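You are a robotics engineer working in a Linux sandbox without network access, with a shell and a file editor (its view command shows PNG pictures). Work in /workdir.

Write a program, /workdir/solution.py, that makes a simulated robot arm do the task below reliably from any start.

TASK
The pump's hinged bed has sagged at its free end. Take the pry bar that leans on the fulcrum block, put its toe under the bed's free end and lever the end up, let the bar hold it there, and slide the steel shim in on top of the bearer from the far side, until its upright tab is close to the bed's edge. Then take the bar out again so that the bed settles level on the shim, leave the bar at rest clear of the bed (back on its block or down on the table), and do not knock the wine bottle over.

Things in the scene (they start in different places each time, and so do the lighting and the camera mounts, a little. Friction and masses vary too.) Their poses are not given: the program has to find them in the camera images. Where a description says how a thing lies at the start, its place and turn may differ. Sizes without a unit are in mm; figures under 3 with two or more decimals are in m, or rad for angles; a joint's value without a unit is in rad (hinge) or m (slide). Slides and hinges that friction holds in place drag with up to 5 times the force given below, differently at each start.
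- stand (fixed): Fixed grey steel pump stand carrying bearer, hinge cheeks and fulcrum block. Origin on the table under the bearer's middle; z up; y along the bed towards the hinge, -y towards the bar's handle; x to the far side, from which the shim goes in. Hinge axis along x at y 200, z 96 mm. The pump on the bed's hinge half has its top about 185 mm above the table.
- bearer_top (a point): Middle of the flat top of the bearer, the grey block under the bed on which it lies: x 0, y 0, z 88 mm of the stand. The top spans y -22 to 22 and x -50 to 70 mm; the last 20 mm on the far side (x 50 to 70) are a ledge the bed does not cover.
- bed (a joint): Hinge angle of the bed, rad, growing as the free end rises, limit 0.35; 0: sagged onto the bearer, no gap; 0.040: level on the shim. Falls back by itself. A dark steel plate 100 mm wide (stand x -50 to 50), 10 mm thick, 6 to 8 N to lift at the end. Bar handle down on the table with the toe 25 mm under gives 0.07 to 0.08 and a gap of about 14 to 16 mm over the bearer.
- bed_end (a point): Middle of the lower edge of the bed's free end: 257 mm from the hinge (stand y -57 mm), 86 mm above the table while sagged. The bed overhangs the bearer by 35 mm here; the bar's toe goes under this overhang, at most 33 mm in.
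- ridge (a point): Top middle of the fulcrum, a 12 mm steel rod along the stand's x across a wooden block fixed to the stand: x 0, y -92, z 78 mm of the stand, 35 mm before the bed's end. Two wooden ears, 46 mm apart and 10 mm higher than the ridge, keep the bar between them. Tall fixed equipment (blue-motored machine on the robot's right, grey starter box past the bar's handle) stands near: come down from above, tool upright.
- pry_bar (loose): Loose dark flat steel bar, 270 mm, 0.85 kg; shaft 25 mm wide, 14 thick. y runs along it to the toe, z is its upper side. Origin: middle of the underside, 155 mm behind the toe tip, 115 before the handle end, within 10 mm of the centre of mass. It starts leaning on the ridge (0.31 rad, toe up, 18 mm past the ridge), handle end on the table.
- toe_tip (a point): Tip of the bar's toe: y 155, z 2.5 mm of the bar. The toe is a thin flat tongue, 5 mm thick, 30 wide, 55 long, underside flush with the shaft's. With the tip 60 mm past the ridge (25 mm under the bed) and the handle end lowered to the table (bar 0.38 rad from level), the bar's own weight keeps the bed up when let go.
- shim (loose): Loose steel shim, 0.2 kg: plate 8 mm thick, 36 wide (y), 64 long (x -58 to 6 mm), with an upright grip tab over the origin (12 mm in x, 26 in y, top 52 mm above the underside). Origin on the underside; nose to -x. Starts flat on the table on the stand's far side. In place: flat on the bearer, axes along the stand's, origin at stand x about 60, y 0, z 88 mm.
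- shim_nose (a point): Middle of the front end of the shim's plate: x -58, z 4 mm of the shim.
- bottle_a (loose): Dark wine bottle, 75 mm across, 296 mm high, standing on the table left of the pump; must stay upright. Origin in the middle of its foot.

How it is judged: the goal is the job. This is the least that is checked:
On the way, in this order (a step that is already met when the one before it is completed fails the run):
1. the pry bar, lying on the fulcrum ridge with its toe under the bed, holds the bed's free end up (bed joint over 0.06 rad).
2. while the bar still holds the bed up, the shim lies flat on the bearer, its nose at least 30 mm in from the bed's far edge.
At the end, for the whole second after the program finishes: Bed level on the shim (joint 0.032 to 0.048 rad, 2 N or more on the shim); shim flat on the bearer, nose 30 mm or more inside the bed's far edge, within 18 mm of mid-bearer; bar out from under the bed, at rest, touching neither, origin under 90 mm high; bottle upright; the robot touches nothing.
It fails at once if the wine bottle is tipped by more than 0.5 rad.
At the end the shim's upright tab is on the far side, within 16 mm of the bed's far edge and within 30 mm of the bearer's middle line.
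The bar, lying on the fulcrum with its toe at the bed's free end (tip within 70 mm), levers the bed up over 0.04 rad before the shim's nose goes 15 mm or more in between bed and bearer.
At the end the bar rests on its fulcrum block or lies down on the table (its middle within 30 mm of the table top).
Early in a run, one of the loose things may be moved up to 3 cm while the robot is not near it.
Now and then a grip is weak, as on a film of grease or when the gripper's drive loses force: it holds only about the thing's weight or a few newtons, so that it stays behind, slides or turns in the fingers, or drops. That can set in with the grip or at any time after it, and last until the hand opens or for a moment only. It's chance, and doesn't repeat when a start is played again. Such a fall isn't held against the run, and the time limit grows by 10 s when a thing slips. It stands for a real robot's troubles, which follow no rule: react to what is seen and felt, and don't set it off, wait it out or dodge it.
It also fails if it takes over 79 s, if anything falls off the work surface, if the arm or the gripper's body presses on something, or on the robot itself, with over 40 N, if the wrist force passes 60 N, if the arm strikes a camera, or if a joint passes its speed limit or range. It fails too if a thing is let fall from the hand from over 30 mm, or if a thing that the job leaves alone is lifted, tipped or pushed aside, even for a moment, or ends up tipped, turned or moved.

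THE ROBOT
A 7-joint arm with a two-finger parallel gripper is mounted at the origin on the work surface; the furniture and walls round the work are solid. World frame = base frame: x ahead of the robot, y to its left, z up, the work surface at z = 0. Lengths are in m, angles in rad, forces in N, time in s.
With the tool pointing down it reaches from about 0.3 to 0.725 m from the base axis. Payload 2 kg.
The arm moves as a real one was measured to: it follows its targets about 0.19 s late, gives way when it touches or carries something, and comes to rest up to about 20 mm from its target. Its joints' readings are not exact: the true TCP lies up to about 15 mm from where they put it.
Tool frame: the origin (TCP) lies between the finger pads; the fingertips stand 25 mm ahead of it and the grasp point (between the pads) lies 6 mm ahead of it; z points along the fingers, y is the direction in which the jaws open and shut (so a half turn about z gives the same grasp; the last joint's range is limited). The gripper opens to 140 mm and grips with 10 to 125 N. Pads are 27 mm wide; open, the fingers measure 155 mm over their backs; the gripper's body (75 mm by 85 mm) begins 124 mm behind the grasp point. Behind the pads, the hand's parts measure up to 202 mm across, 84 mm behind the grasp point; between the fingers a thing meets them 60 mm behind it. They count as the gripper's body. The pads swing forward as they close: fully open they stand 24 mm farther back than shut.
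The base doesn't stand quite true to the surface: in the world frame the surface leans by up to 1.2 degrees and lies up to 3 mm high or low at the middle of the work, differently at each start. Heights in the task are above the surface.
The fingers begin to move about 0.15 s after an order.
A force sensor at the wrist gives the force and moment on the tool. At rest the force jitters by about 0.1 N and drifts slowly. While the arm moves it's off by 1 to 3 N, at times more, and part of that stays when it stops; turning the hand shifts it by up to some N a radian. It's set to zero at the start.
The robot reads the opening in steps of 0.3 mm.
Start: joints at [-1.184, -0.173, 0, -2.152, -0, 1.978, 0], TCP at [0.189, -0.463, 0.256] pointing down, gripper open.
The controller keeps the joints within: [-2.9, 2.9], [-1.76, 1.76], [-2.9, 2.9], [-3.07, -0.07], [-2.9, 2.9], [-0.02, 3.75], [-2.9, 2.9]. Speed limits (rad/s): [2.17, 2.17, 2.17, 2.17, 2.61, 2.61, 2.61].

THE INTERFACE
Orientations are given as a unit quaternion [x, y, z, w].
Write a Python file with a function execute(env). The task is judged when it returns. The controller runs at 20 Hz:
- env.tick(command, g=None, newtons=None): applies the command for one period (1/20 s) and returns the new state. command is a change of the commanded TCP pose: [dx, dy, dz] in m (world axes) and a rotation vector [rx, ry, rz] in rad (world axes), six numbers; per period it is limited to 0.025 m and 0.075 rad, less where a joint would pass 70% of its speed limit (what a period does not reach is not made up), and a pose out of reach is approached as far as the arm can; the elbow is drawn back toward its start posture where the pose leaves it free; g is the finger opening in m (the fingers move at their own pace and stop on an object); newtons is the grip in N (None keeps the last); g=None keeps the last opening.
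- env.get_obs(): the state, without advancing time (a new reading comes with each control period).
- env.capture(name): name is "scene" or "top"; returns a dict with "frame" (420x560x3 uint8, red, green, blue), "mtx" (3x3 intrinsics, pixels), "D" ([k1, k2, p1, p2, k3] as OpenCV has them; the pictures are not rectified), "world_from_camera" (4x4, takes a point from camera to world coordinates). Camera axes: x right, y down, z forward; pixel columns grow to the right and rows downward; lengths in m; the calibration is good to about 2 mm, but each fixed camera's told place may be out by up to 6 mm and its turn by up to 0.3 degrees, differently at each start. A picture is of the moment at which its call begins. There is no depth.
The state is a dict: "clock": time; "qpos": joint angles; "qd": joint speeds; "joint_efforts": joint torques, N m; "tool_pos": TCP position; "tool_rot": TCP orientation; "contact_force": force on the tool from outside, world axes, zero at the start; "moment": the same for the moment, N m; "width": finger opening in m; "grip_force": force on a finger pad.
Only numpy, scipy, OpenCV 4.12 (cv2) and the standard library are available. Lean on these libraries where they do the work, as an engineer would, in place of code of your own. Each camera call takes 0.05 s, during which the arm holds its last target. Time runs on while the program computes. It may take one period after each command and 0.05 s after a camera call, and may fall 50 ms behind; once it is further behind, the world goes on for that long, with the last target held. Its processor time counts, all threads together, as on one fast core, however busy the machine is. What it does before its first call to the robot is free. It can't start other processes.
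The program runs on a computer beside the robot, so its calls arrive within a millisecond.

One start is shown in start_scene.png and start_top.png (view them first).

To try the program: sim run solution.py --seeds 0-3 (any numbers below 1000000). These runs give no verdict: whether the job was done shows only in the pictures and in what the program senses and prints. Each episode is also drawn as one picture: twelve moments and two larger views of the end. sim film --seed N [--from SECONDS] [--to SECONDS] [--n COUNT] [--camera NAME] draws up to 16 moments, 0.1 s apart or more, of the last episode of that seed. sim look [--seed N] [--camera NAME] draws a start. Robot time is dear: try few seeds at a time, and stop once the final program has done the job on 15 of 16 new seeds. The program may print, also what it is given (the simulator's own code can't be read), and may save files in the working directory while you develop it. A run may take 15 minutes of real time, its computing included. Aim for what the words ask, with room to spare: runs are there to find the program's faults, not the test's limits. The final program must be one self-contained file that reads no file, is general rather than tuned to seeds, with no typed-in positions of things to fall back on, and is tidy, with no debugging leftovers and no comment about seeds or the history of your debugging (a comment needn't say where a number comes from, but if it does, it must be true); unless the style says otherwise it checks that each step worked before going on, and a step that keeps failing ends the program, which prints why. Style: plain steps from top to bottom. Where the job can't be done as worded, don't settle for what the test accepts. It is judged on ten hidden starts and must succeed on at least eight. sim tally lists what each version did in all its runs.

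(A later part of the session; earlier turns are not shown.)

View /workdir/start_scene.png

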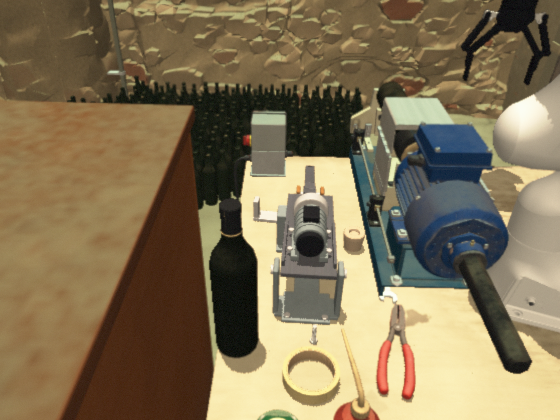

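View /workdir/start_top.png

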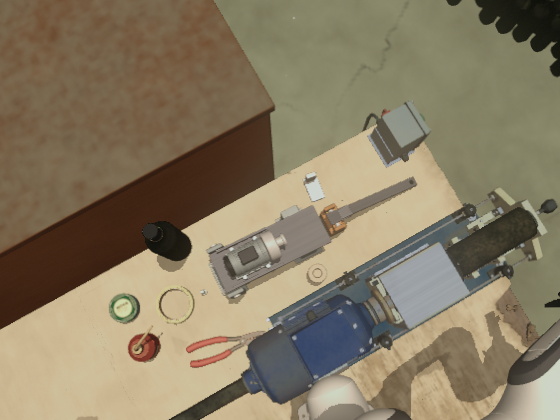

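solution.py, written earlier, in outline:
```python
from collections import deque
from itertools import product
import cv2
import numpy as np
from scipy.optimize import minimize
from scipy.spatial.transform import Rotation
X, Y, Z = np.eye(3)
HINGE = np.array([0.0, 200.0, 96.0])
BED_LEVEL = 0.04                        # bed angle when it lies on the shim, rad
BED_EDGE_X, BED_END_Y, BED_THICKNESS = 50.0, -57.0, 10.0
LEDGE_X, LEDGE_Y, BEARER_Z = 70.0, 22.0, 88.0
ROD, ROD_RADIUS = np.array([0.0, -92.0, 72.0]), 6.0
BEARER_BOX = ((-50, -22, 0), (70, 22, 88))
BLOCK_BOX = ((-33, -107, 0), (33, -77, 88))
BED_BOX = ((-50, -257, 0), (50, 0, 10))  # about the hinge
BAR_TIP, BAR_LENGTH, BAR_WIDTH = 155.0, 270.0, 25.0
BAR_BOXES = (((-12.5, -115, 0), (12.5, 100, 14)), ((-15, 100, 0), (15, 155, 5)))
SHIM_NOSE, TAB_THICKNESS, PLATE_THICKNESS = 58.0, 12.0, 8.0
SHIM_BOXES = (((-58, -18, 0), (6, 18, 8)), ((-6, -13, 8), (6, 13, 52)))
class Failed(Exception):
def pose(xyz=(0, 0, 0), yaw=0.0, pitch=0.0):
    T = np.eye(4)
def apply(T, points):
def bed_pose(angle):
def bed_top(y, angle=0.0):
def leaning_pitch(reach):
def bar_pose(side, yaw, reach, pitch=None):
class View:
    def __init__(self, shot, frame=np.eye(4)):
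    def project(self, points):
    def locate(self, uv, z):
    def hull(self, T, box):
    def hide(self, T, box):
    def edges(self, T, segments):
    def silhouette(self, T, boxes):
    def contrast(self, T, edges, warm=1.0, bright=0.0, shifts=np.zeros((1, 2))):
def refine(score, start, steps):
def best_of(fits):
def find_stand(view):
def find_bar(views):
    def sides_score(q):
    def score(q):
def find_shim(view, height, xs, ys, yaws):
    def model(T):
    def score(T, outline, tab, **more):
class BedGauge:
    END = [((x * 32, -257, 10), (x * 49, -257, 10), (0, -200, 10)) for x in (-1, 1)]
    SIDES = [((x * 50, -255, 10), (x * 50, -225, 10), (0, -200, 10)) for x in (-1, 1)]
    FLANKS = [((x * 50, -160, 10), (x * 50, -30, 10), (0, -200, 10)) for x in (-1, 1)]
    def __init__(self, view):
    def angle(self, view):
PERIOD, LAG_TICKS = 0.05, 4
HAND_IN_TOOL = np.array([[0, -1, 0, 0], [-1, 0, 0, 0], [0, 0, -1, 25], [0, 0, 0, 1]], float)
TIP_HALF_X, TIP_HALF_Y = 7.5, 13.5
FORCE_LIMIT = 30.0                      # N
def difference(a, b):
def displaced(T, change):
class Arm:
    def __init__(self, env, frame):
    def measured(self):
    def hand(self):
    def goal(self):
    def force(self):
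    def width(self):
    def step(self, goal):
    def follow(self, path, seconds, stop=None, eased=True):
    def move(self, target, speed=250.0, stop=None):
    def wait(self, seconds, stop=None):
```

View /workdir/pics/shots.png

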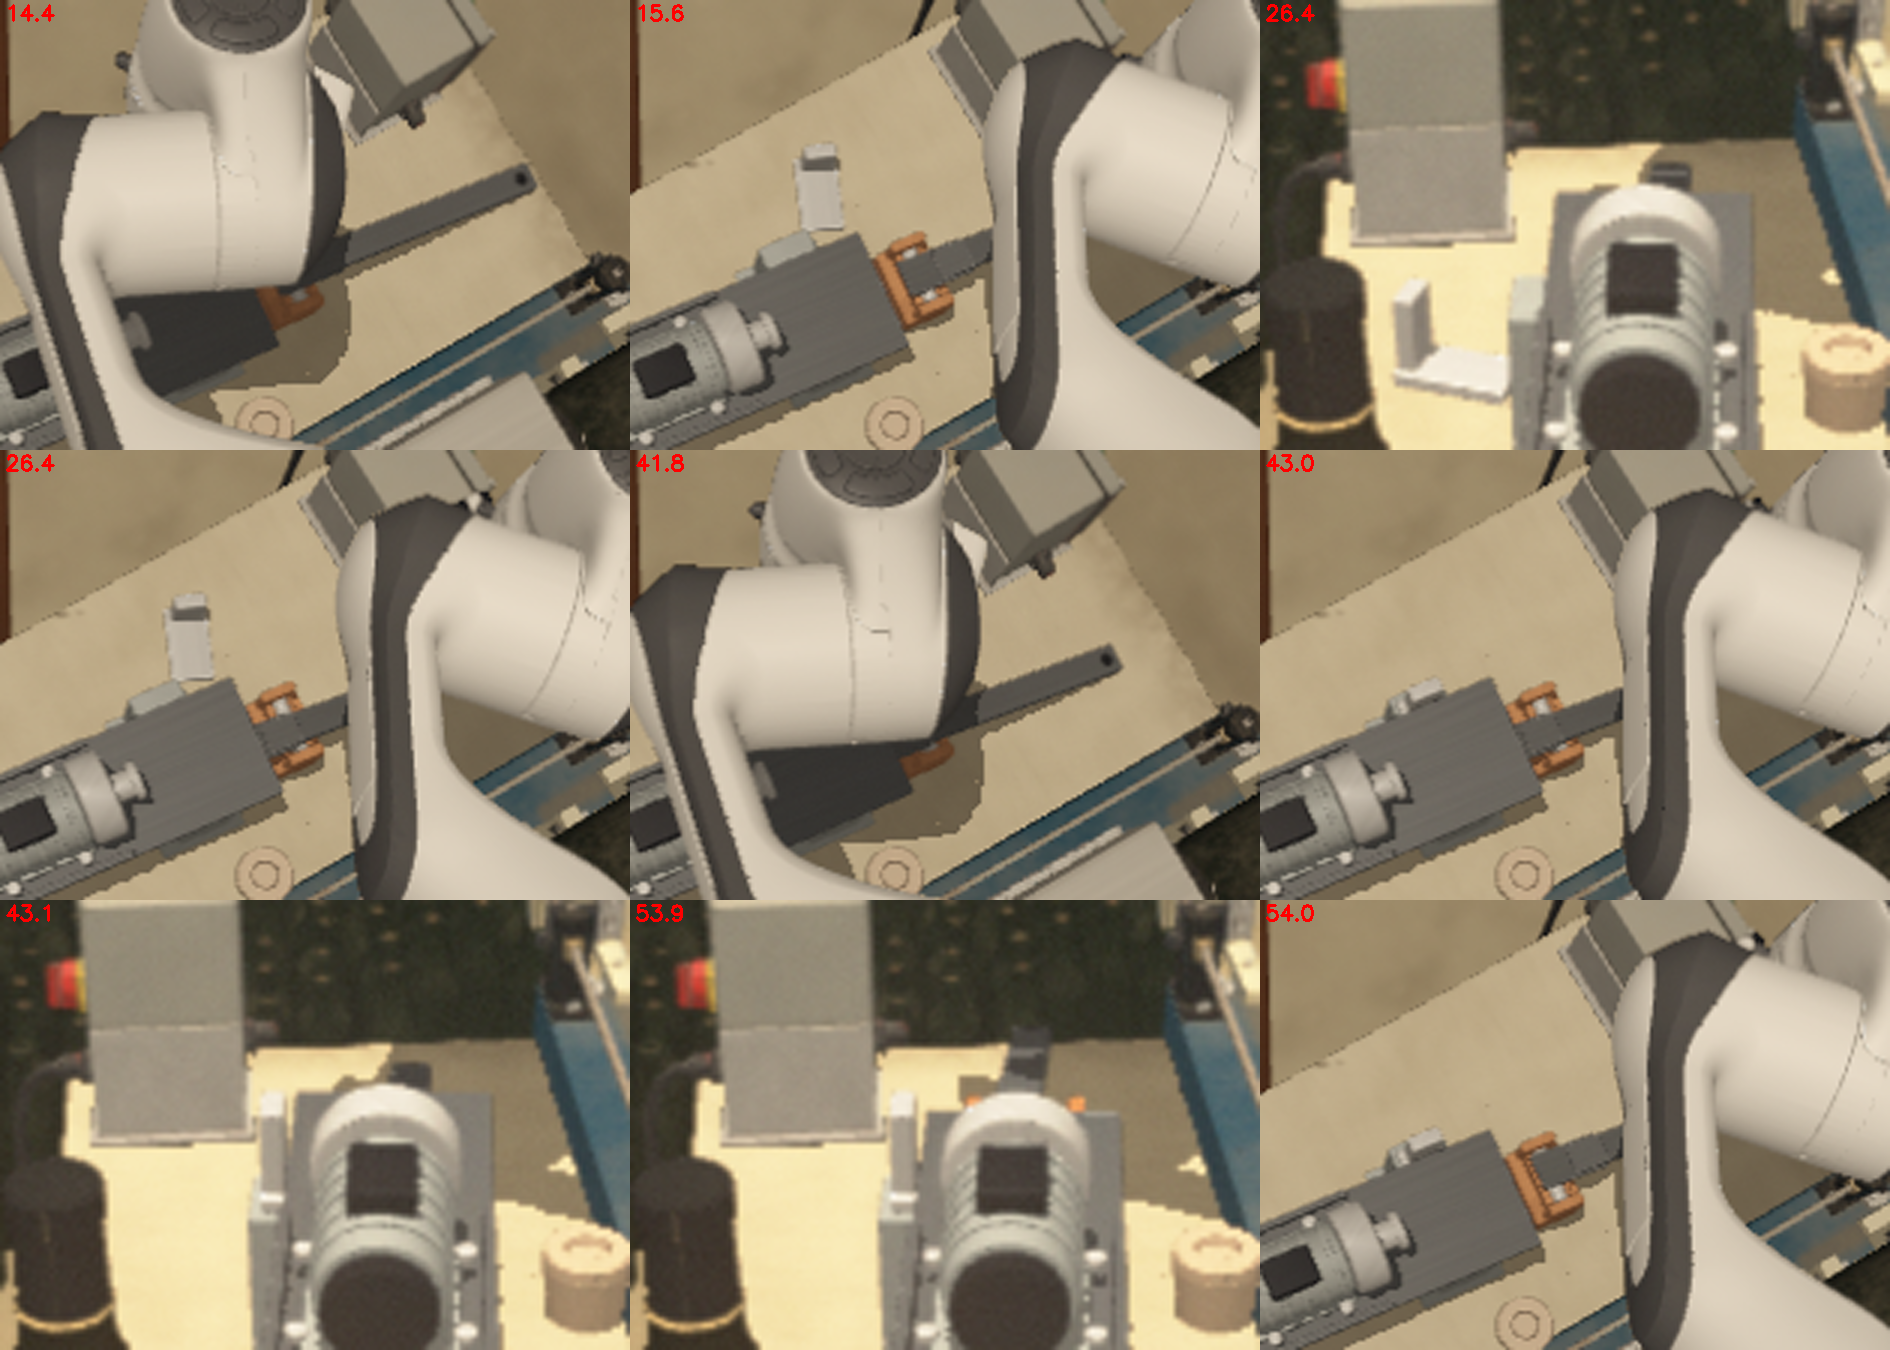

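```bash
cd /workdir; cat > idn.py <<'E'
import pickle,numpy as np
from solution import *
np.set_printoptions(precision=4,suppress=True,linewidth=200)
DH=[(0,.333,0),(0,0,-1),(0,.316,1),(.0825,0,1),(-.0825,.384,-1),(0,0,1),(.088,0,1)]
def frames(q):
    T=np.eye(4);F=[]
    for (a,d,al),x in zip(DH,q):
        T=T@pose((a,0,0),pitch=al*np.pi/2)@pose((0,0,d),x);F.append(T)
    return F
def jac(q,p):
    return np.array([np.r_[np.cross(T[:3,2],p-T[:3,3]),T[:3,2]] for T in frames(q)]).T
def tp(o):
    T=pose(o['tool_pos']);T[:3,:3]=Rotation.from_quat(o['tool_rot']).as_matrix();return T
L=pickle.load(open('data/exp1.pkl','rb'))['log']
if __name__=='__main__':
  for i in(0,100,300): print(np.linalg.inv(frames(L[i][2]['qpos'])[-1])@tp(L[i][2]))
  for i in list(range(0,110,2))+list(range(155,240,2)):
    p,qq,o=L[i];C=pose(p+[.0008,-.001,.004]);C[:3,:3]=Rotation.from_rotvec(np.array([.0049,.0072,0])*0).as_matrix()@Rotation.from_quat(qq).as_matrix()
    J=jac(o['qpos'],o['tool_pos'])
    print(round(o['clock'],2),(np.linalg.pinv(J)@difference(C,tp(o))*1e3).round().astype(int),(o['qd']*1e3).round().astype(int),o['joint_efforts'].round(2), o['qpos'][[2,4]].round(3))
E
python3 idn.py
```

```text
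[[ 1.      0.     -0.     -0.    ]
 [-0.      1.     -0.     -0.    ]
 [ 0.      0.      1.      0.3259]
 [ 0.      0.      0.      1.    ]]
[[ 1.     -0.     -0.     -0.    ]
 [ 0.      1.     -0.     -0.    ]
 [ 0.      0.      1.      0.3259]
 [ 0.      0.      0.      1.    ]]
[[ 1.      0.     -0.     -0.    ]
 [-0.      1.     -0.     -0.    ]
 [ 0.      0.      1.      0.3259]
 [ 0.      0.      0.      1.    ]]
0.1 [  0   0   0  15   0 -14   1] [ 0 -1 -1 -1  0  0  0] [ -0.11 -26.71  -0.31  24.74   0.65   2.78   0.02] [-0.  0.]
0.2 [  0  -7   0  37   0 -43   1] [ 0  0  2  0  2 -1  1] [ -0.08 -27.68  -0.28  25.81   0.67   2.65  -0.  ] [-0.  0.]
0.3 [  0 -19   0  72   0 -92   1] [ -1   0  -2  85  -2 -88  -2] [ -0.06 -30.07  -0.26  27.96   0.68   2.35  -0.  ] [-0.  0.]
0.4 [   0  -30    0  104    0 -132    1] [   1  -26    0  289   -1 -345    0] [ -0.04 -31.57  -0.26  28.86   0.7    2.47  -0.01] [-0.  0.]
0.5 [   0  -30    0  126    0 -153    1] [   0  -74    1  468    0 -536    0] [ -0.05 -31.16  -0.29  28.44   0.7    2.42  -0.  ] [0. 0.]
0.6 [   0  -18    0  139    0 -156    1] [  -2  -95    1  584    0 -634    1] [ -0.06 -29.52  -0.28  27.37   0.71   2.35   0.01] [ 0. -0.]
0.7 [   0    1    0  138    0 -141    1] [  -1  -79   -2  615    0 -638    0] [ -0.07 -27.53  -0.3   26.13   0.74   2.27   0.  ] [-0.  0.]
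0.8 [   0   17    0  118    0 -111    1] [  -2  -33   -1  567    0 -546    0] [ -0.09 -25.76  -0.3   24.88   0.73   2.21   0.01] [ 0. -0.]
0.9 [  1  22   1  77   0 -69   2] [   0   -2   -1  405   -1 -363    0] [ -0.07 -24.33  -0.32  23.77   0.75   2.14  -0.01] [0. 0.]
1.0 [  6  18   8  44   1 -43  13] [   0    0    0  173    2 -156    1] [  0.46 -23.74   0.3   23.8    0.85   2.14   0.05] [ 0. -0.]
1.1 [ 14   9  20  25   4 -33  34] [  0  -1  41  18  -2 -45   0] [  1.67 -24.73   1.47  24.83   1.15   2.22   0.28] [0.002 0.   ]
1.2 [ 22  -5  33  10   8 -28  59] [ 49   4 105   0   1 -36 108] [  2.43 -25.71   2.11  24.89   1.45   2.3    0.42] [ 0.009 -0.   ]
1.3 [ 29 -20  43  -5  13 -23  79] [119  -1 169  -1   1 -31 251] [  2.48 -26.52   2.08  24.59   1.68   2.28   0.4 ] [0.022 0.   ]
1.4 [ 34 -32  50 -18  19 -20  92] [179  -1 223  -1  25 -26 364] [  2.15 -27.34   1.61  24.3    1.79   2.25   0.38] [0.042 0.001]
1.5 [ 38 -41  54 -27  23 -17 102] [221 -20 264 -21  49 -12 445] [  1.8  -27.78   1.07  24.23   1.72   2.23   0.37] [0.067 0.005]
1.6 [ 40 -42  58 -27  25 -15 109] [252 -44 292 -41  64  -3 508] [  1.54 -27.53   0.62  24.33   1.69   2.24   0.36] [0.094 0.01 ]
1.7 [ 42 -35  61 -20  27 -14 116] [280 -48 314 -35  69  -2 556] [  1.38 -26.87   0.17  24.32   1.68   2.29   0.37] [0.125 0.017]
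1.8 [ 43 -22  64  -6  27 -14 120] [303 -19 326  -2  66   1 593] [  1.18 -26.17  -0.27  24.28   1.65   2.39   0.35] [0.157 0.024]
1.9 [ 43  -4  65  13  25 -14 123] [317   1 328  -3  52  -2 619] [  0.99 -25.46  -0.69  24.89   1.59   2.64   0.36] [0.19 0.03]
2.0 [ 42  20  66  39  23 -14 125] [330   3 325   2  33   1 632] [  0.81 -24.13  -1.11  25.75   1.58   2.98   0.35] [0.222 0.034]
2.1 [ 40  49  67  69  19 -15 125] [341  62 312  73   4   0 637] [  0.55 -23.02  -1.59  26.15   1.54   3.21   0.36] [0.254 0.036]
2.2 [ 38  73  65  95  12 -17 123] [344 166 285 186   1   1 629] [  0.27 -22.74  -1.95  25.96   1.22   3.29   0.35] [0.284 0.036]
2.3 [ 35  91  62 112   1 -19 119] [345 261 251 276   0  -1 601] [  0.1  -23.26  -2.04  25.85   0.72   3.28   0.35] [0.311 0.036]
2.4 [ 33 102  57 124 -14 -22 113] [342 331 202 337   1   0 560] [  0.01 -24.33  -1.9   25.86   0.09   3.15   0.35] [0.334 0.036]
2.5 [ 32 105  51 129 -27 -27 104] [338 367 154 372 -57   0 507] [ -0.02 -25.68  -1.58  25.89  -0.21   3.     0.35] [0.352 0.035]
2.6 [ 29 101  42 128 -33 -33  91] [ 334  373   99  380 -111    0  446] [ -0.1  -27.18  -1.16  25.9   -0.18   2.74   0.33] [0.365 0.026]
2.7 [ 25  89  31 120 -33 -39  74] [ 315  350   42  360 -117    0  366] [ -0.31 -28.66  -0.86  25.93  -0.17   2.47   0.31] [0.372 0.014]
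2.8 [ 19  71  19 104 -29 -44  54] [269 296   0 310 -99  -2 272] [ -0.58 -30.07  -0.75  25.93  -0.15   2.22   0.31] [0.373 0.003]
2.9 [ 10  48   8  81 -21 -44  33] [176 219   2 236 -67 -38 172] [ -0.8  -31.29  -1.4   25.96  -0.16   2.22   0.33] [ 0.373 -0.005]
3.0 [  3  31   2  63 -16 -41  20] [117 125 -48 142 -29 -38  70] [ -0.68 -31.96  -1.67  26.02  -0.18   2.25   0.34] [ 0.372 -0.01 ]
3.1 [  2  23   0  53 -14 -38  16] [ 104   52 -109   75   -1  -31    5] [ -0.02 -32.08  -0.88  26.    -0.11   2.3    0.37] [ 0.364 -0.011]
3.2 [  3  19   1  47 -13 -35  16] [ 100   14 -126   40    1  -24    1] [  0.59 -32.02  -0.27  25.88   0.01   2.31   0.31] [ 0.352 -0.011]
3.3 [  3  18   2  45 -12 -33  15] [ 104    0 -121   20    0  -14    0] [  0.77 -31.97  -0.14  25.79   0.06   2.29   0.27] [ 0.339 -0.011]
3.4 [  4  18   2  43 -12 -32  14] [ 113    1 -115   11   -1   -8    2] [  0.63 -32.04  -0.25  25.76   0.1    2.31   0.29] [ 0.327 -0.011]
3.5 [  3  18   2  43 -11 -32  14] [ 114    0 -112    5    1   -1    1] [  0.49 -32.17  -0.41  25.81   0.12   2.29   0.28] [ 0.316 -0.011]
3.7 [  2  17   1  39  -9 -28  13] [ 66   0 -64  -1   0   0   1] [  0.31 -32.44  -0.41  25.85   0.14   2.3    0.3 ] [ 0.296 -0.011]
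3.8 [ 1 11  0 11 -7 -6 11] [ 60   2 -63   1  -1   1   0] [  0.45 -31.95  -0.61  25.     0.18   2.43   0.26] [ 0.291 -0.011]
3.9 [  0   0  -1 -39  -4  36   9] [ 82  30 -86 -22  -1   1   0] [  0.44 -30.96  -0.58  22.81   0.23   2.91   0.28] [ 0.283 -0.011]
4.0 [ -2 -13  -2 -95  -1  87   7] [  86   13  -94 -215   -1  169   -1] [  0.5  -30.34  -0.47  22.03   0.34   3.45   0.27] [ 0.274 -0.011]
4.1 [  -3  -21   -2 -134    2  121    5] [  86    8  -94 -424    1  413    0] [  0.5  -30.54  -0.47  22.23   0.42   3.36   0.24] [ 0.265 -0.011]
4.2 [  -3  -24   -2 -152    2  139    5] [  85   29  -92 -562   -1  563    0] [  0.44 -31.42  -0.51  22.92   0.41   3.35   0.24] [ 0.256 -0.011]
4.3 [  -2  -20   -2 -153    0  146    6] [  85   54  -86 -622    1  648    1] [  0.38 -32.49  -0.52  23.67   0.36   3.37   0.27] [ 0.247 -0.011]
4.4 [  -1  -13   -2 -141   -3  143    8] [  82   84  -84 -625   -1  682    0] [  0.38 -33.44  -0.48  24.22   0.24   3.39   0.3 ] [ 0.238 -0.011]
4.5 [   0   -5   -1 -121   -7  133   11] [  78  112  -82 -578    0  672    1] [  0.39 -34.26  -0.38  24.58   0.07   3.41   0.33] [ 0.23  -0.011]
4.6 [  1   2  -1 -96 -12 117  14] [  78  135  -82 -503    0  621    1] [  0.43 -35.06  -0.27  24.8   -0.09   3.46   0.35] [ 0.221 -0.011]
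4.7 [  2   5  -1 -69 -15  95  17] [  75  145  -82 -404  -12  533    1] [  0.45 -35.88  -0.14  24.93  -0.19   3.49   0.37] [ 0.213 -0.012]
4.8 [  2   2  -2 -43 -15  67  17] [  74  133  -78 -294  -18  413    6] [  0.5  -36.78  -0.    25.09  -0.16   3.52   0.37] [ 0.205 -0.014]
4.9 [  2  -7  -1 -20 -13  35  17] [  72   93  -73 -176  -12  255    7] [  0.49 -37.72   0.08  25.26  -0.18   3.56   0.36] [ 0.198 -0.015]
5.0 [  2 -14  -1  -8 -12  18  16] [ 66  33 -68 -69   1 100   0] [  0.48 -37.79   0.09  24.96  -0.18   3.55   0.35] [ 0.191 -0.016]
5.1 [  2 -15  -1  -5 -11  13  16] [ 61  -3 -63   1   2  24   0] [  0.45 -37.06  -0.    24.08  -0.13   3.48   0.36] [ 0.184 -0.016]
5.2 [  2 -15  -1  -5 -10  11  15] [ 59  -1 -59   0   0  14   0] [  0.42 -37.1   -0.07  24.03  -0.08   3.43   0.36] [ 0.178 -0.016]
5.3 [  1 -15  -1  -5  -9  10  14] [ 57   0 -58   1   0   4   0] [  0.4  -37.14  -0.13  24.06  -0.06   3.43   0.35] [ 0.172 -0.016]
5.4 [  1 -15  -1  -5  -9  10  14] [ 57  -1 -56  -1   0  -1   0] [  0.41 -37.22  -0.15  24.09  -0.     3.45   0.35] [ 0.167 -0.016]
5.5 [  1 -15  -1  -5  -8   9  13] [ 54  -1 -56   1  -1   2   0] [  0.44 -37.27  -0.15  24.09   0.02   3.46   0.31] [ 0.161 -0.016]
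5.7 [  1 -16  -1  -5  -6   9  12] [ 33   1 -32   1  -1   1  -2] [  0.37 -37.37  -0.14  24.1    0.08   3.46   0.32] [ 0.151 -0.016]
8.15 [ -1 -16   0  -5   5   8   4] [ 20   0 -23   0   0   1   0] [  0.43 -37.89  -0.56  24.19   0.58   3.45   0.23] [ 0.073 -0.016]
8.35 [  3 -16   2  -4   5   8  10] [10  0 -8 -1  1  2 -1] [  0.58 -37.91  -0.44  24.19   0.61   3.47   0.24] [ 0.07  -0.016]
8.45 [ 12 -14   9  -2   4   8  28] [31 -2  1  0 -1  0  8] [  1.5  -37.86   0.43  24.26   0.69   3.43   0.38] [ 0.069 -0.016]
8.55 [ 23 -12  18   1   3   6  50] [108  -1   0   2   1  -1 106] [  2.38 -37.78   1.71  24.42   0.7    3.44   0.41] [ 0.069 -0.016]
8.65 [33 -7 25  8  2  5 67] [206   2   4   3   2   3 212] [  2.55 -37.59   2.75  24.69   0.65   3.45   0.39] [ 0.069 -0.016]
8.75 [40  1 29 18  0  1 80] [242   0  74   0   0   4 306] [  2.25 -37.26   2.65  25.11   0.54   3.43   0.38] [ 0.073 -0.016]
8.85 [43 13 31 33 -3 -3 86] [264  -1 119  22  -1  -2 374] [  1.59 -36.52   2.02  25.35   0.37   3.38   0.36] [ 0.083 -0.016]
8.95 [43 27 30 48 -7 -7 88] [281  32 132  69   1   3 402] [  0.93 -35.86   1.44  25.21   0.15   3.21   0.35] [ 0.096 -0.016]
9.05 [ 41  38  26  61 -11 -13  85] [287  81 123 123   0  -1 398] [  0.41 -35.78   1.08  25.1   -0.06   3.03   0.36] [ 0.108 -0.016]
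9.15 [ 37  44  22  69 -16 -19  79] [277 127  99 162  -4   0 375] [  0.06 -36.23   0.85  25.13  -0.28   2.84   0.36] [ 0.12  -0.016]
9.25 [ 32  45  16  72 -18 -25  69] [255 152  72 184 -28  -2 337] [ -0.25 -36.93   0.74  25.16  -0.27   2.65   0.33] [ 0.128 -0.017]
9.35 [ 24  41  10  68 -17 -29  54] [223 154  42 181 -30   1 275] [ -0.61 -37.71   0.56  25.18  -0.27   2.47   0.34] [ 0.134 -0.02 ]
9.45 [ 14  30   3  58 -14 -32  35] [176 135   8 155 -19  -1 193] [ -1.07 -38.43   0.28  25.19  -0.28   2.32   0.33] [ 0.137 -0.023]
9.55 [  5  19  -2  45 -11 -32  20] [ 96  92   1 105  -9  -2  99] [ -1.37 -38.99  -0.26  25.18  -0.28   2.25   0.35] [ 0.137 -0.025]
9.65 [  1  12  -4  37 -10 -32  14] [15 46  1 52 -1 -7 23] [ -0.7  -39.25  -0.22  25.31  -0.23   2.26   0.35] [ 0.137 -0.025]
9.75 [  1   9  -4  34 -10 -31  13] [  0  18 -12  26   0  -9   1] [  0.04 -39.21   0.13  25.33  -0.18   2.27   0.36] [ 0.136 -0.025]
9.85 [  2   8  -3  32 -10 -30  13] [  0   3 -19   9  -1  -7  -1] [  0.57 -39.09   0.29  25.3   -0.11   2.28   0.28] [ 0.134 -0.025]
9.95 [  3   8  -2  31  -9 -30  13] [ 17   0 -33   7   2  -5   2] [  0.74 -39.03   0.39  25.27  -0.07   2.29   0.27] [ 0.132 -0.025]
10.05 [  3   8  -2  31  -9 -29  12] [ 35   0 -40   5  -1  -1   0] [  0.67 -39.05   0.36  25.28  -0.01   2.29   0.29] [ 0.128 -0.025]
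10.15 [  3   8  -2  31  -8 -29  11] [ 41   1 -41   4   1  -2  -2] [  0.54 -39.11   0.22  25.32   0.05   2.28   0.27] [ 0.124 -0.025]
10.35 [  2  -1  -2  18  -5 -26  10] [ 21   0 -20   1   0   3   1] [  0.44 -39.21   0.09  25.24   0.1    2.28   0.28] [ 0.117 -0.025]
10.45 [  1 -25   0 -15  -1 -15  10] [ 26   1 -24   0   0  -7   0] [  0.59 -39.8    0.17  24.31   0.19   2.26   0.27] [ 0.115 -0.025]
10.55 [  0 -62   1 -66   3   0   9] [ 31  -4 -24 -27  -2   0   2] [  0.73 -41.1    0.28  22.86   0.34   2.21   0.29] [ 0.113 -0.025]
10.65 [  -1 -103    2 -119    9   18    9] [  35 -104  -20 -187    1   -2    0] [  0.82 -42.47   0.37  22.89   0.54   2.6    0.33] [ 0.11  -0.025]
10.75 [  -2 -136    3 -161   15   37    9] [  37 -254  -16 -364    0   -2    5] [  0.84 -42.44   0.29  23.24   0.78   3.05   0.37] [ 0.109 -0.025]
10.85 [  -3 -157    4 -187   22   53    7] [  42 -391  -12 -499   -3   12   18] [  0.77 -40.97   0.08  23.25   1.04   3.42   0.35] [ 0.107 -0.025]
10.95 [  -2 -166    4 -197   29   61    5] [  50 -489   -9 -597    1   68   28] [  0.7  -38.62  -0.25  23.03   1.31   3.36   0.36] [ 0.106 -0.025]
11.05 [  -1 -165    3 -193   35   62    2] [  54 -537  -10 -643   29   85   23] [  0.56 -36.16  -0.62  22.93   1.38   3.34   0.36] [ 0.105 -0.024]
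11.15 [   0 -155    1 -178   37   58    0] [  56 -547  -12 -639   46   84   14] [  0.48 -33.73  -0.98  22.97   1.36   3.35   0.38] [ 0.104 -0.02 ]
11.25 [   2 -139   -1 -154   36   51   -1] [  56 -516  -14 -593   47   72   14] [  0.46 -31.47  -1.26  23.06   1.33   3.4    0.37] [ 0.103 -0.015]
11.35 [   2 -115   -2 -122   35   43   -2] [  53 -455  -16 -512   36   62   13] [  0.4  -29.43  -1.49  23.24   1.34   3.43   0.38] [ 0.101 -0.011]
11.45 [  2 -83  -4 -84  32  36  -3] [  48 -362  -20 -396   25   50   11] [  0.37 -27.68  -1.69  23.39   1.33   3.47   0.37] [ 0.099 -0.008]
11.55 [  2 -54  -5 -49  30  29  -3] [  39 -240  -26 -257   10   43    9] [  0.34 -26.35  -1.82  23.51   1.36   3.5    0.37] [ 0.097 -0.006]
11.65 [  2 -36  -5 -30  29  24  -3] [  27 -120  -30 -127    0   35    0] [  0.42 -25.88  -1.77  23.26   1.34   3.47   0.37] [ 0.094 -0.006]
11.75 [  2 -29  -5 -22  28  21  -3] [ 24 -37 -30 -47   0  25   1] [  0.58 -26.04  -1.67  23.06   1.3    3.44   0.35] [ 0.091 -0.006]
11.85 [  2 -27  -5 -19  27  19  -2] [ 22   2 -29 -12   0  16   0] [  0.65 -26.34  -1.58  22.93   1.28   3.41   0.36] [ 0.088 -0.006]
11.95 [  2 -27  -4 -18  27  18  -2] [ 22   1 -26  -3   2   7  -2] [  0.69 -26.37  -1.53  22.93   1.25   3.42   0.37] [ 0.086 -0.006]
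12.05 [  2 -27  -4 -18  26  18  -1] [ 24  -1 -24  -1   1   2  -1] [  0.66 -26.35  -1.54  22.9    1.23   3.4    0.36] [ 0.083 -0.006]
12.15 [  2 -27  -4 -18  26  18  -1] [ 24   1 -21  -1   0  -1   1] [  0.65 -26.35  -1.55  22.88   1.21   3.4    0.37] [ 0.081 -0.006]
12.35 [  2 -25  -4 -20  24  22  -1] [11 -1 -9 -1  1  6  4] [  0.65 -26.25  -1.54  22.8    1.16   3.41   0.37] [ 0.077 -0.006]
12.45 [  2 -23  -4 -21  24  25   0] [ 16   1 -17 -17  -1  23   3] [  0.65 -25.98  -1.54  22.71   1.13   3.39   0.37] [ 0.076 -0.006]
12.55 [  2 -20  -3 -21  23  26   0] [ 19   2 -20 -31   1  36   2] [  0.68 -25.83  -1.53  22.77   1.11   3.4    0.38] [ 0.074 -0.006]
12.65 [  2 -18  -3 -19  23  26   0] [ 19   1 -19 -36   1  41   1] [  0.66 -25.66  -1.5   22.8    1.08   3.4    0.37] [ 0.072 -0.006]
```

```bash
cd /workdir; cat > sur.py <<'E'
from idn import *
MS=[4.97,.647,3.229,3.588,1.226,1.667,.735,1.4]
CM=np.array([[0,0,-.05],[-.003,-.029,.003],[.0275,.039,-.0665],[-.053,.104,.0275],[-.012,.041,-.038],[.06,-.014,-.01],[.01,-.004,.0616],[0,0,.19]])
Q0=np.array([-1.184,-.173,0,-2.152,0,1.978,0])
def kin(q,off=.3259):
    F=np.array(frames(q));T=F[-1]@pose((0,0,off));z=F[:,:3,2];o=F[:,:3,3]
    return F,T,np.vstack([np.cross(z,T[:3,3]-o).T,z.T])
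def mass(F):
    z=F[:,:3,2];o=F[:,:3,3];M=np.zeros((7,7))
    for i,(m,c) in enumerate(zip(MS,CM)):
        k=min(i,6);Jv=np.cross(z,apply(F[k],c)-o).T;Jv[:,k+1:]=0;Jw=z.T.copy();Jw[:,k+1:]=0
        M+=m*Jv.T@Jv+.004*m*Jw.T@Jw
    return M
P0=dict(Kq=np.array([40,30,50,25,35,25,10.]),Kd=np.array([4,6,5,5,3,2,1.]),Kx=np.array([400,15.]),Kxd=np.array([37,2.]),f=np.array([.5,1.2,.5,1,.8,.55,.3]),arm=np.array([.1]),delay=np.array([.02]),off=np.array([.107]))
def ik(qc,T):
    for it in range(2):
        F,Tc,J=kin(qc);Jp=np.linalg.pinv(J);qc=qc+Jp@difference(T,Tc)
        if it==0: qc=qc+.045*(np.eye(7)-Jp@J)@(Q0-qc)
    return qc
def mats(q,P,F=None):
    F,T,J=kin(q,P['off'][0])
    return np.diag(P['Kq'])+J.T@(np.repeat(P['Kx'],3)[:,None]*J),np.diag(P['Kd'])+J.T@(np.repeat(P['Kxd'],3)[:,None]*J),mass(F)+P['arm'][0]*np.eye(7)
def advance(q,qd,qc0,qc1,K,D,M,P,ext=0,n=5):
    dt=.05/n;A=M/dt+D+K*dt;dg=np.diag(A)
    for s in range(n):
        w=np.clip(((s+1)*dt-P['delay'][0])/dt,0,1);qc=qc0+w*(qc1-qc0)
        b=M@qd/dt+K@(qc-q)+ext
        for it in range(4):
            qd=np.linalg.solve(A+np.diag(P['f']/np.maximum(np.abs(qd),.003)),b)
        q=q+dt*qd
    return q,qd
if __name__=='__main__':
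    from scipy.optimize import least_squares
    T0=kin(Q0)[1];Ts=tp(L[0][2]);p0=L[0][0]-[0,0,.0016];R0=Rotation.from_quat(L[0][1])
    QC=[];qc=Q0.copy()
    for p,qq,o in L:
        T=T0.copy();T[:3,3]+=p-p0;T[:3,:3]=(Rotation.from_quat(qq)*R0.inv()).as_matrix()@T0[:3,:3];qc=ik(qc,T);QC.append(qc)
    segs=[(0,70),(150,285),(335,520)]
    Q=np.array([o['qpos'] for _,_,o in L]);QD=np.array([o['qd'] for _,_,o in L]);Js=[kin(q)[2] for q in Q]
    Fs=[kin(q)[0] for q in Q];Ms=[mass(F) for F in Fs]
    keys=['Kq','Kd','Kx','Kxd','f','arm','delay','off']
    def unpack(x):
        P={};i=0
        for k in keys: n=len(P0[k]);P[k]=P0[k]*np.exp(x[i:i+n]);i+=n
        return P,x[i:]
    def res(x):
        P,ext=unpack(x);r=[]
        for a,b in segs:
            q,qd=Q[a],QD[a]
            for i in range(a+1,b):
                J=Js[i].copy();J[:3]+=np.cross(J[3:].T,Fs[i][-1][:3,2]*(P['off'][0]-.3259)).T
                K=np.diag(P['Kq'])+J.T@(np.repeat(P['Kx'],3)[:,None]*J);D=np.diag(P['Kd'])+J.T@(np.repeat(P['Kxd'],3)[:,None]*J)
                q,qd=advance(q,qd,QC[i-1],QC[i],K,D,Ms[i]+P['arm'][0]*np.eye(7),P,ext,3)
                r.append(Js[i]@(q-Q[i])*[1e3,1e3,1e3,200,200,200])
        return np.r_[np.ravel(r),x*4]
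    x=np.zeros(sum(len(P0[k]) for k in keys)+7);print(np.sqrt((res(x)**2).mean()))
    s=least_squares(res,x,diff_step=None,max_nfev=14,x_scale=1,loss='soft_l1');print(np.sqrt((s.fun**2).mean()),unpack(s.x))
    pickle.dump(unpack(s.x),open('data/sur.pkl','wb'))
E
time OMP_NUM_THREADS=1 python3 sur.py
```

```text
12.140147993803419
2.6218090770074065 ({'Kq': array([173.2895,  48.7634, 147.9629,  34.3759,  98.9545,  49.3615,  13.4951]), 'Kd': array([24.704 ,  1.5002, 22.2796,  6.2106,  5.0328,  5.4031,  2.6451]), 'Kx': array([18.2046,  0.5991]), 'Kxd': array([ 1.4598, 28.6332]), 'f': array([1.365 , 4.7407, 0.2074, 0.5788, 4.105 , 1.3204, 0.4591]), 'arm': array([0.1566]), 'delay': array([0.013]), 'off': array([0.0888])}, array([-0.5498,  2.0046,  0.0896, -0.1209, -1.8561,  0.2996, -0.0547]))

real	0m25.089s
user	0m25.019s
sys	0m0.048s
```

```bash
cd /workdir; cat > reg.py <<'E'
from sur import *
T0=kin(Q0)[1];p0=L[0][0]-[0,0,.0016];R0=Rotation.from_quat(L[0][1])
Q=np.array([o['qpos'] for _,_,o in L]);QD=np.array([o['qd'] for _,_,o in L]);TAU=np.array([o['joint_efforts'] for _,_,o in L]);t=np.array([o['clock'] for _,_,o in L])
Fs=[kin(q)[0] for q in Q]
def qcs(g):
    QC=[];qc=Q0.copy()
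    for p,qq,o in L:
        T=T0.copy();T[:3,3]+=p-p0;T[:3,:3]=(Rotation.from_quat(qq)*R0.inv()).as_matrix()@T0[:3,:3]
        for it in range(3):
            F,Tc,J=kin(qc);Jp=np.linalg.pinv(J);qc=qc+Jp@difference(T,Tc)
            if it==0: qc=qc+g*(np.eye(7)-Jp@J)@(Q0-qc)
        QC.append(qc)
    return np.array(QC)
G=[]
for F in Fs:
    z=F[:,:3,2];o=F[:,:3,3];c=[]
    for k in range(1,7):
        for d in (o[k]-o,*[np.tile(F[k,:3,a],(7,1)) for a in range(3)]):
            v=np.cross(z,d)[:,2];v[k+1:]=0;c.append(v)
    G.append(np.array(c).T)
out=[]
for g in(.03,.04,.05,.06):
  QC=qcs(g)
  for off in(.107,.2,.326):
    Js=[kin(q,off)[2] for q in Q]
    for dl in(0,.5,1,1.5):
        qc=np.array([np.interp(np.arange(len(t))-dl,np.arange(len(t)),c) for c in QC.T]).T
        A=[]
        for i in range(len(t)):
            e=qc[i]-Q[i];J=Js[i];v=-QD[i]
            A.append(np.c_[np.diag(e),J[:3].T@J[:3]@e,J[3:].T@J[3:]@e,np.diag(v),J[:3].T@J[:3]@v,J[3:].T@J[3:]@v,G[i]])
        A=np.vstack(A);x=np.linalg.lstsq(A,TAU.ravel(),rcond=None)[0];r=(A@x-TAU.ravel()).reshape(-1,7)
        out.append((r.std(),g,off,dl,x[:18].round(1),r.std(0),(qc-Q)[:,2].std()))
for o in sorted(out,key=lambda o:o[0])[:6]:print(o)
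E
OMP_NUM_THREADS=1 python3 reg.py
```

```text
(np.float64(0.4596747759179067), 0.03, 0.107, 0.5, array([ -0.4,  20.8,  -2.6,  33.7,   1.5,  11.6,  -1.9, 185. , -14.2,   2.9,   5.3,  -0.3,   8.5,  -8.6,   0.9,  -1.6,  17.2,   1.1]), array([0.3031, 0.5894, 0.4843, 0.7166, 0.2472, 0.2678, 0.2997]), np.float64(0.23742039163846357))
(np.float64(0.46063932217987835), 0.04, 0.107, 0.5, array([ -0.4,  21.2,  -2.6,  33.4,   1.5,  12.2,  -1.9, 184.8, -13.9,   2.9,   5.3,  -0.2,   8.4,  -8.5,   1. ,  -1.6,  17.2,   0.9]), array([0.3032, 0.5847, 0.4834, 0.7251, 0.2465, 0.2741, 0.2966]), np.float64(0.241983087285908))
(np.float64(0.46095886385831814), 0.03, 0.107, 0, array([ -0.4,  20. ,  -2.6,  27.2,   1.6,  12.8,  -1.8, 179.5, -13.7,   2.7,   5.3,  -0.5,   7.4,  -8.6,   1.4,  -1.6,  21. ,   0.3]), array([0.2845, 0.5921, 0.4773, 0.7396, 0.257 , 0.2414, 0.2968]), np.float64(0.23676801185102989))
(np.float64(0.4613544288275633), 0.05, 0.107, 0.5, array([ -0.4,  21.3,  -2.6,  33.2,   1.5,  12.7,  -1.9, 183.8, -13.5,   2.8,   5.2,  -0.2,   8.4,  -8.5,   1. ,  -1.6,  17.1,   0.8]), array([0.3044, 0.5819, 0.4823, 0.7306, 0.246 , 0.2794, 0.2938]), np.float64(0.24479929071586715))
(np.float64(0.4615285398208775), 0.04, 0.107, 0, array([ -0.4,  20.3,  -2.6,  26.9,   1.6,  13.3,  -1.8, 179.5, -13.4,   2.6,   5.3,  -0.5,   7.3,  -8.5,   1.5,  -1.6,  21. ,   0.1]), array([0.2847, 0.5863, 0.4764, 0.7468, 0.2562, 0.249 , 0.2937]), np.float64(0.2413425877928537))
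(np.float64(0.46192629877666863), 0.05, 0.107, 0, array([ -0.4,  20.5,  -2.6,  26.7,   1.5,  13.7,  -1.8, 178.8, -13. ,   2.6,   5.3,  -0.4,   7.3,  -8.4,   1.6,  -1.6,  21. ,   0. ]), array([0.2859, 0.5823, 0.4752, 0.7516, 0.2556, 0.2555, 0.2908]), np.float64(0.24416580903590096))
```

```bash
cd /workdir; python3 - <<'E'
s=open('reg.py').read()
s=s.replace("for p,qq,o in L:\n        T=","for p,qq,o in L:\n        qc=o['qpos'].copy()\n        T=").replace("for g in(.03,.04,.05,.06)","for g in(0,)")
s=s.replace("A=np.vstack(A);x=np.linalg.lstsq(A,TAU.ravel(),rcond=None)[0];r=(A@x-TAU.ravel()).reshape(-1,7)",
"""ok=[i for i in range(len(t)) if np.linalg.norm(L[i][2]['contact_force'])<3];PA=[];PT=[]
        for i in ok:
            n=np.linalg.svd(Js[i])[2][-1]*P0['Kq'];n/=np.linalg.norm(n);Pn=np.eye(7)-np.outer(n,n);PA.append(Pn@A[i]);PT.append(Pn@TAU[i])
        A=np.vstack(PA);b=np.ravel(PT);x=np.linalg.lstsq(A,b,rcond=None)[0];r=(A@x-b).reshape(-1,7)""")
open('reg.py','w').write(s)
E
OMP_NUM_THREADS=1 python3 reg.py
```

```text
(np.float64(0.08242709250956713), 0, 0.107, 1.5, array([ 44.2,  29.5,  48.7,  27.6,  33.5,  23.6,   3.1, 424.4,  26.8,   8. ,   7. ,   1.6,   6.3,   3.4,   2.2,   0.6,  34.1,   2. ]), array([0.1149, 0.0882, 0.0936, 0.0821, 0.0717, 0.0326, 0.049 ]), np.float64(0.009111770267681089))
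(np.float64(0.08575497207595618), 0, 0.107, 1, array([ 39.7,  31.8,  45.9,  26.1,  31. ,  24.4,   5. , 355.4,  24.1,   9.3,   7.6,   4.1,   6.5,   3.8,   2.9,   0.9,  34.1,   1.1]), array([0.1277, 0.0902, 0.1037, 0.0832, 0.0562, 0.0404, 0.0387]), np.float64(0.010460160324734256))
(np.float64(0.11277219662829115), 0, 0.2, 1, array([ 59. ,  41.2,  62.6,  22.3,  24.3,  27. ,   4. , 322. ,  25.6,   9.4,   8.3,   8.6,   5.9,   3.8,   3.3,   0.8,  30.1,   2.3]), array([0.1235, 0.1129, 0.1033, 0.1494, 0.0889, 0.1277, 0.0417]), np.float64(0.010460160324734256))
(np.float64(0.12197679452054387), 0, 0.2, 1.5, array([ 72.6,  42.2,  74.7,  23.4,  25.3,  26.9,   2.2, 369.2,  28.1,   8.7,   8. ,   7.4,   5.7,   3.2,   2.7,   0.6,  28.2,   3.1]), array([0.1246, 0.1146, 0.1035, 0.1698, 0.0989, 0.1482, 0.0528]), np.float64(0.009111770267681089))
(np.float64(0.12914816428981568), 0, 0.107, 0.5, array([ 29.5,  32.6,  36.3,  23. ,  29.1,  24.1,   7. , 289.1,  21.2,   9.1,   7.8,   5.4,   6.2,   4.1,   3.3,   1.3,  31.3,   0.1]), array([0.1607, 0.1641, 0.1297, 0.1791, 0.0465, 0.0913, 0.029 ]), np.float64(0.011862490199302196))
(np.float64(0.14077007226203456), 0, 0.2, 0.5, array([ 41.1,  39.3,  45.7,  19.7,  24.2,  26.2,   6. , 271.1,  22.7,   8.7,   8.3,   8.5,   5.5,   4.5,   3.8,   1.1,  29.3,   1.4]), array([0.15  , 0.1767, 0.1241, 0.2044, 0.0827, 0.1312, 0.0296]), np.float64(0.011862490199302196))
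```

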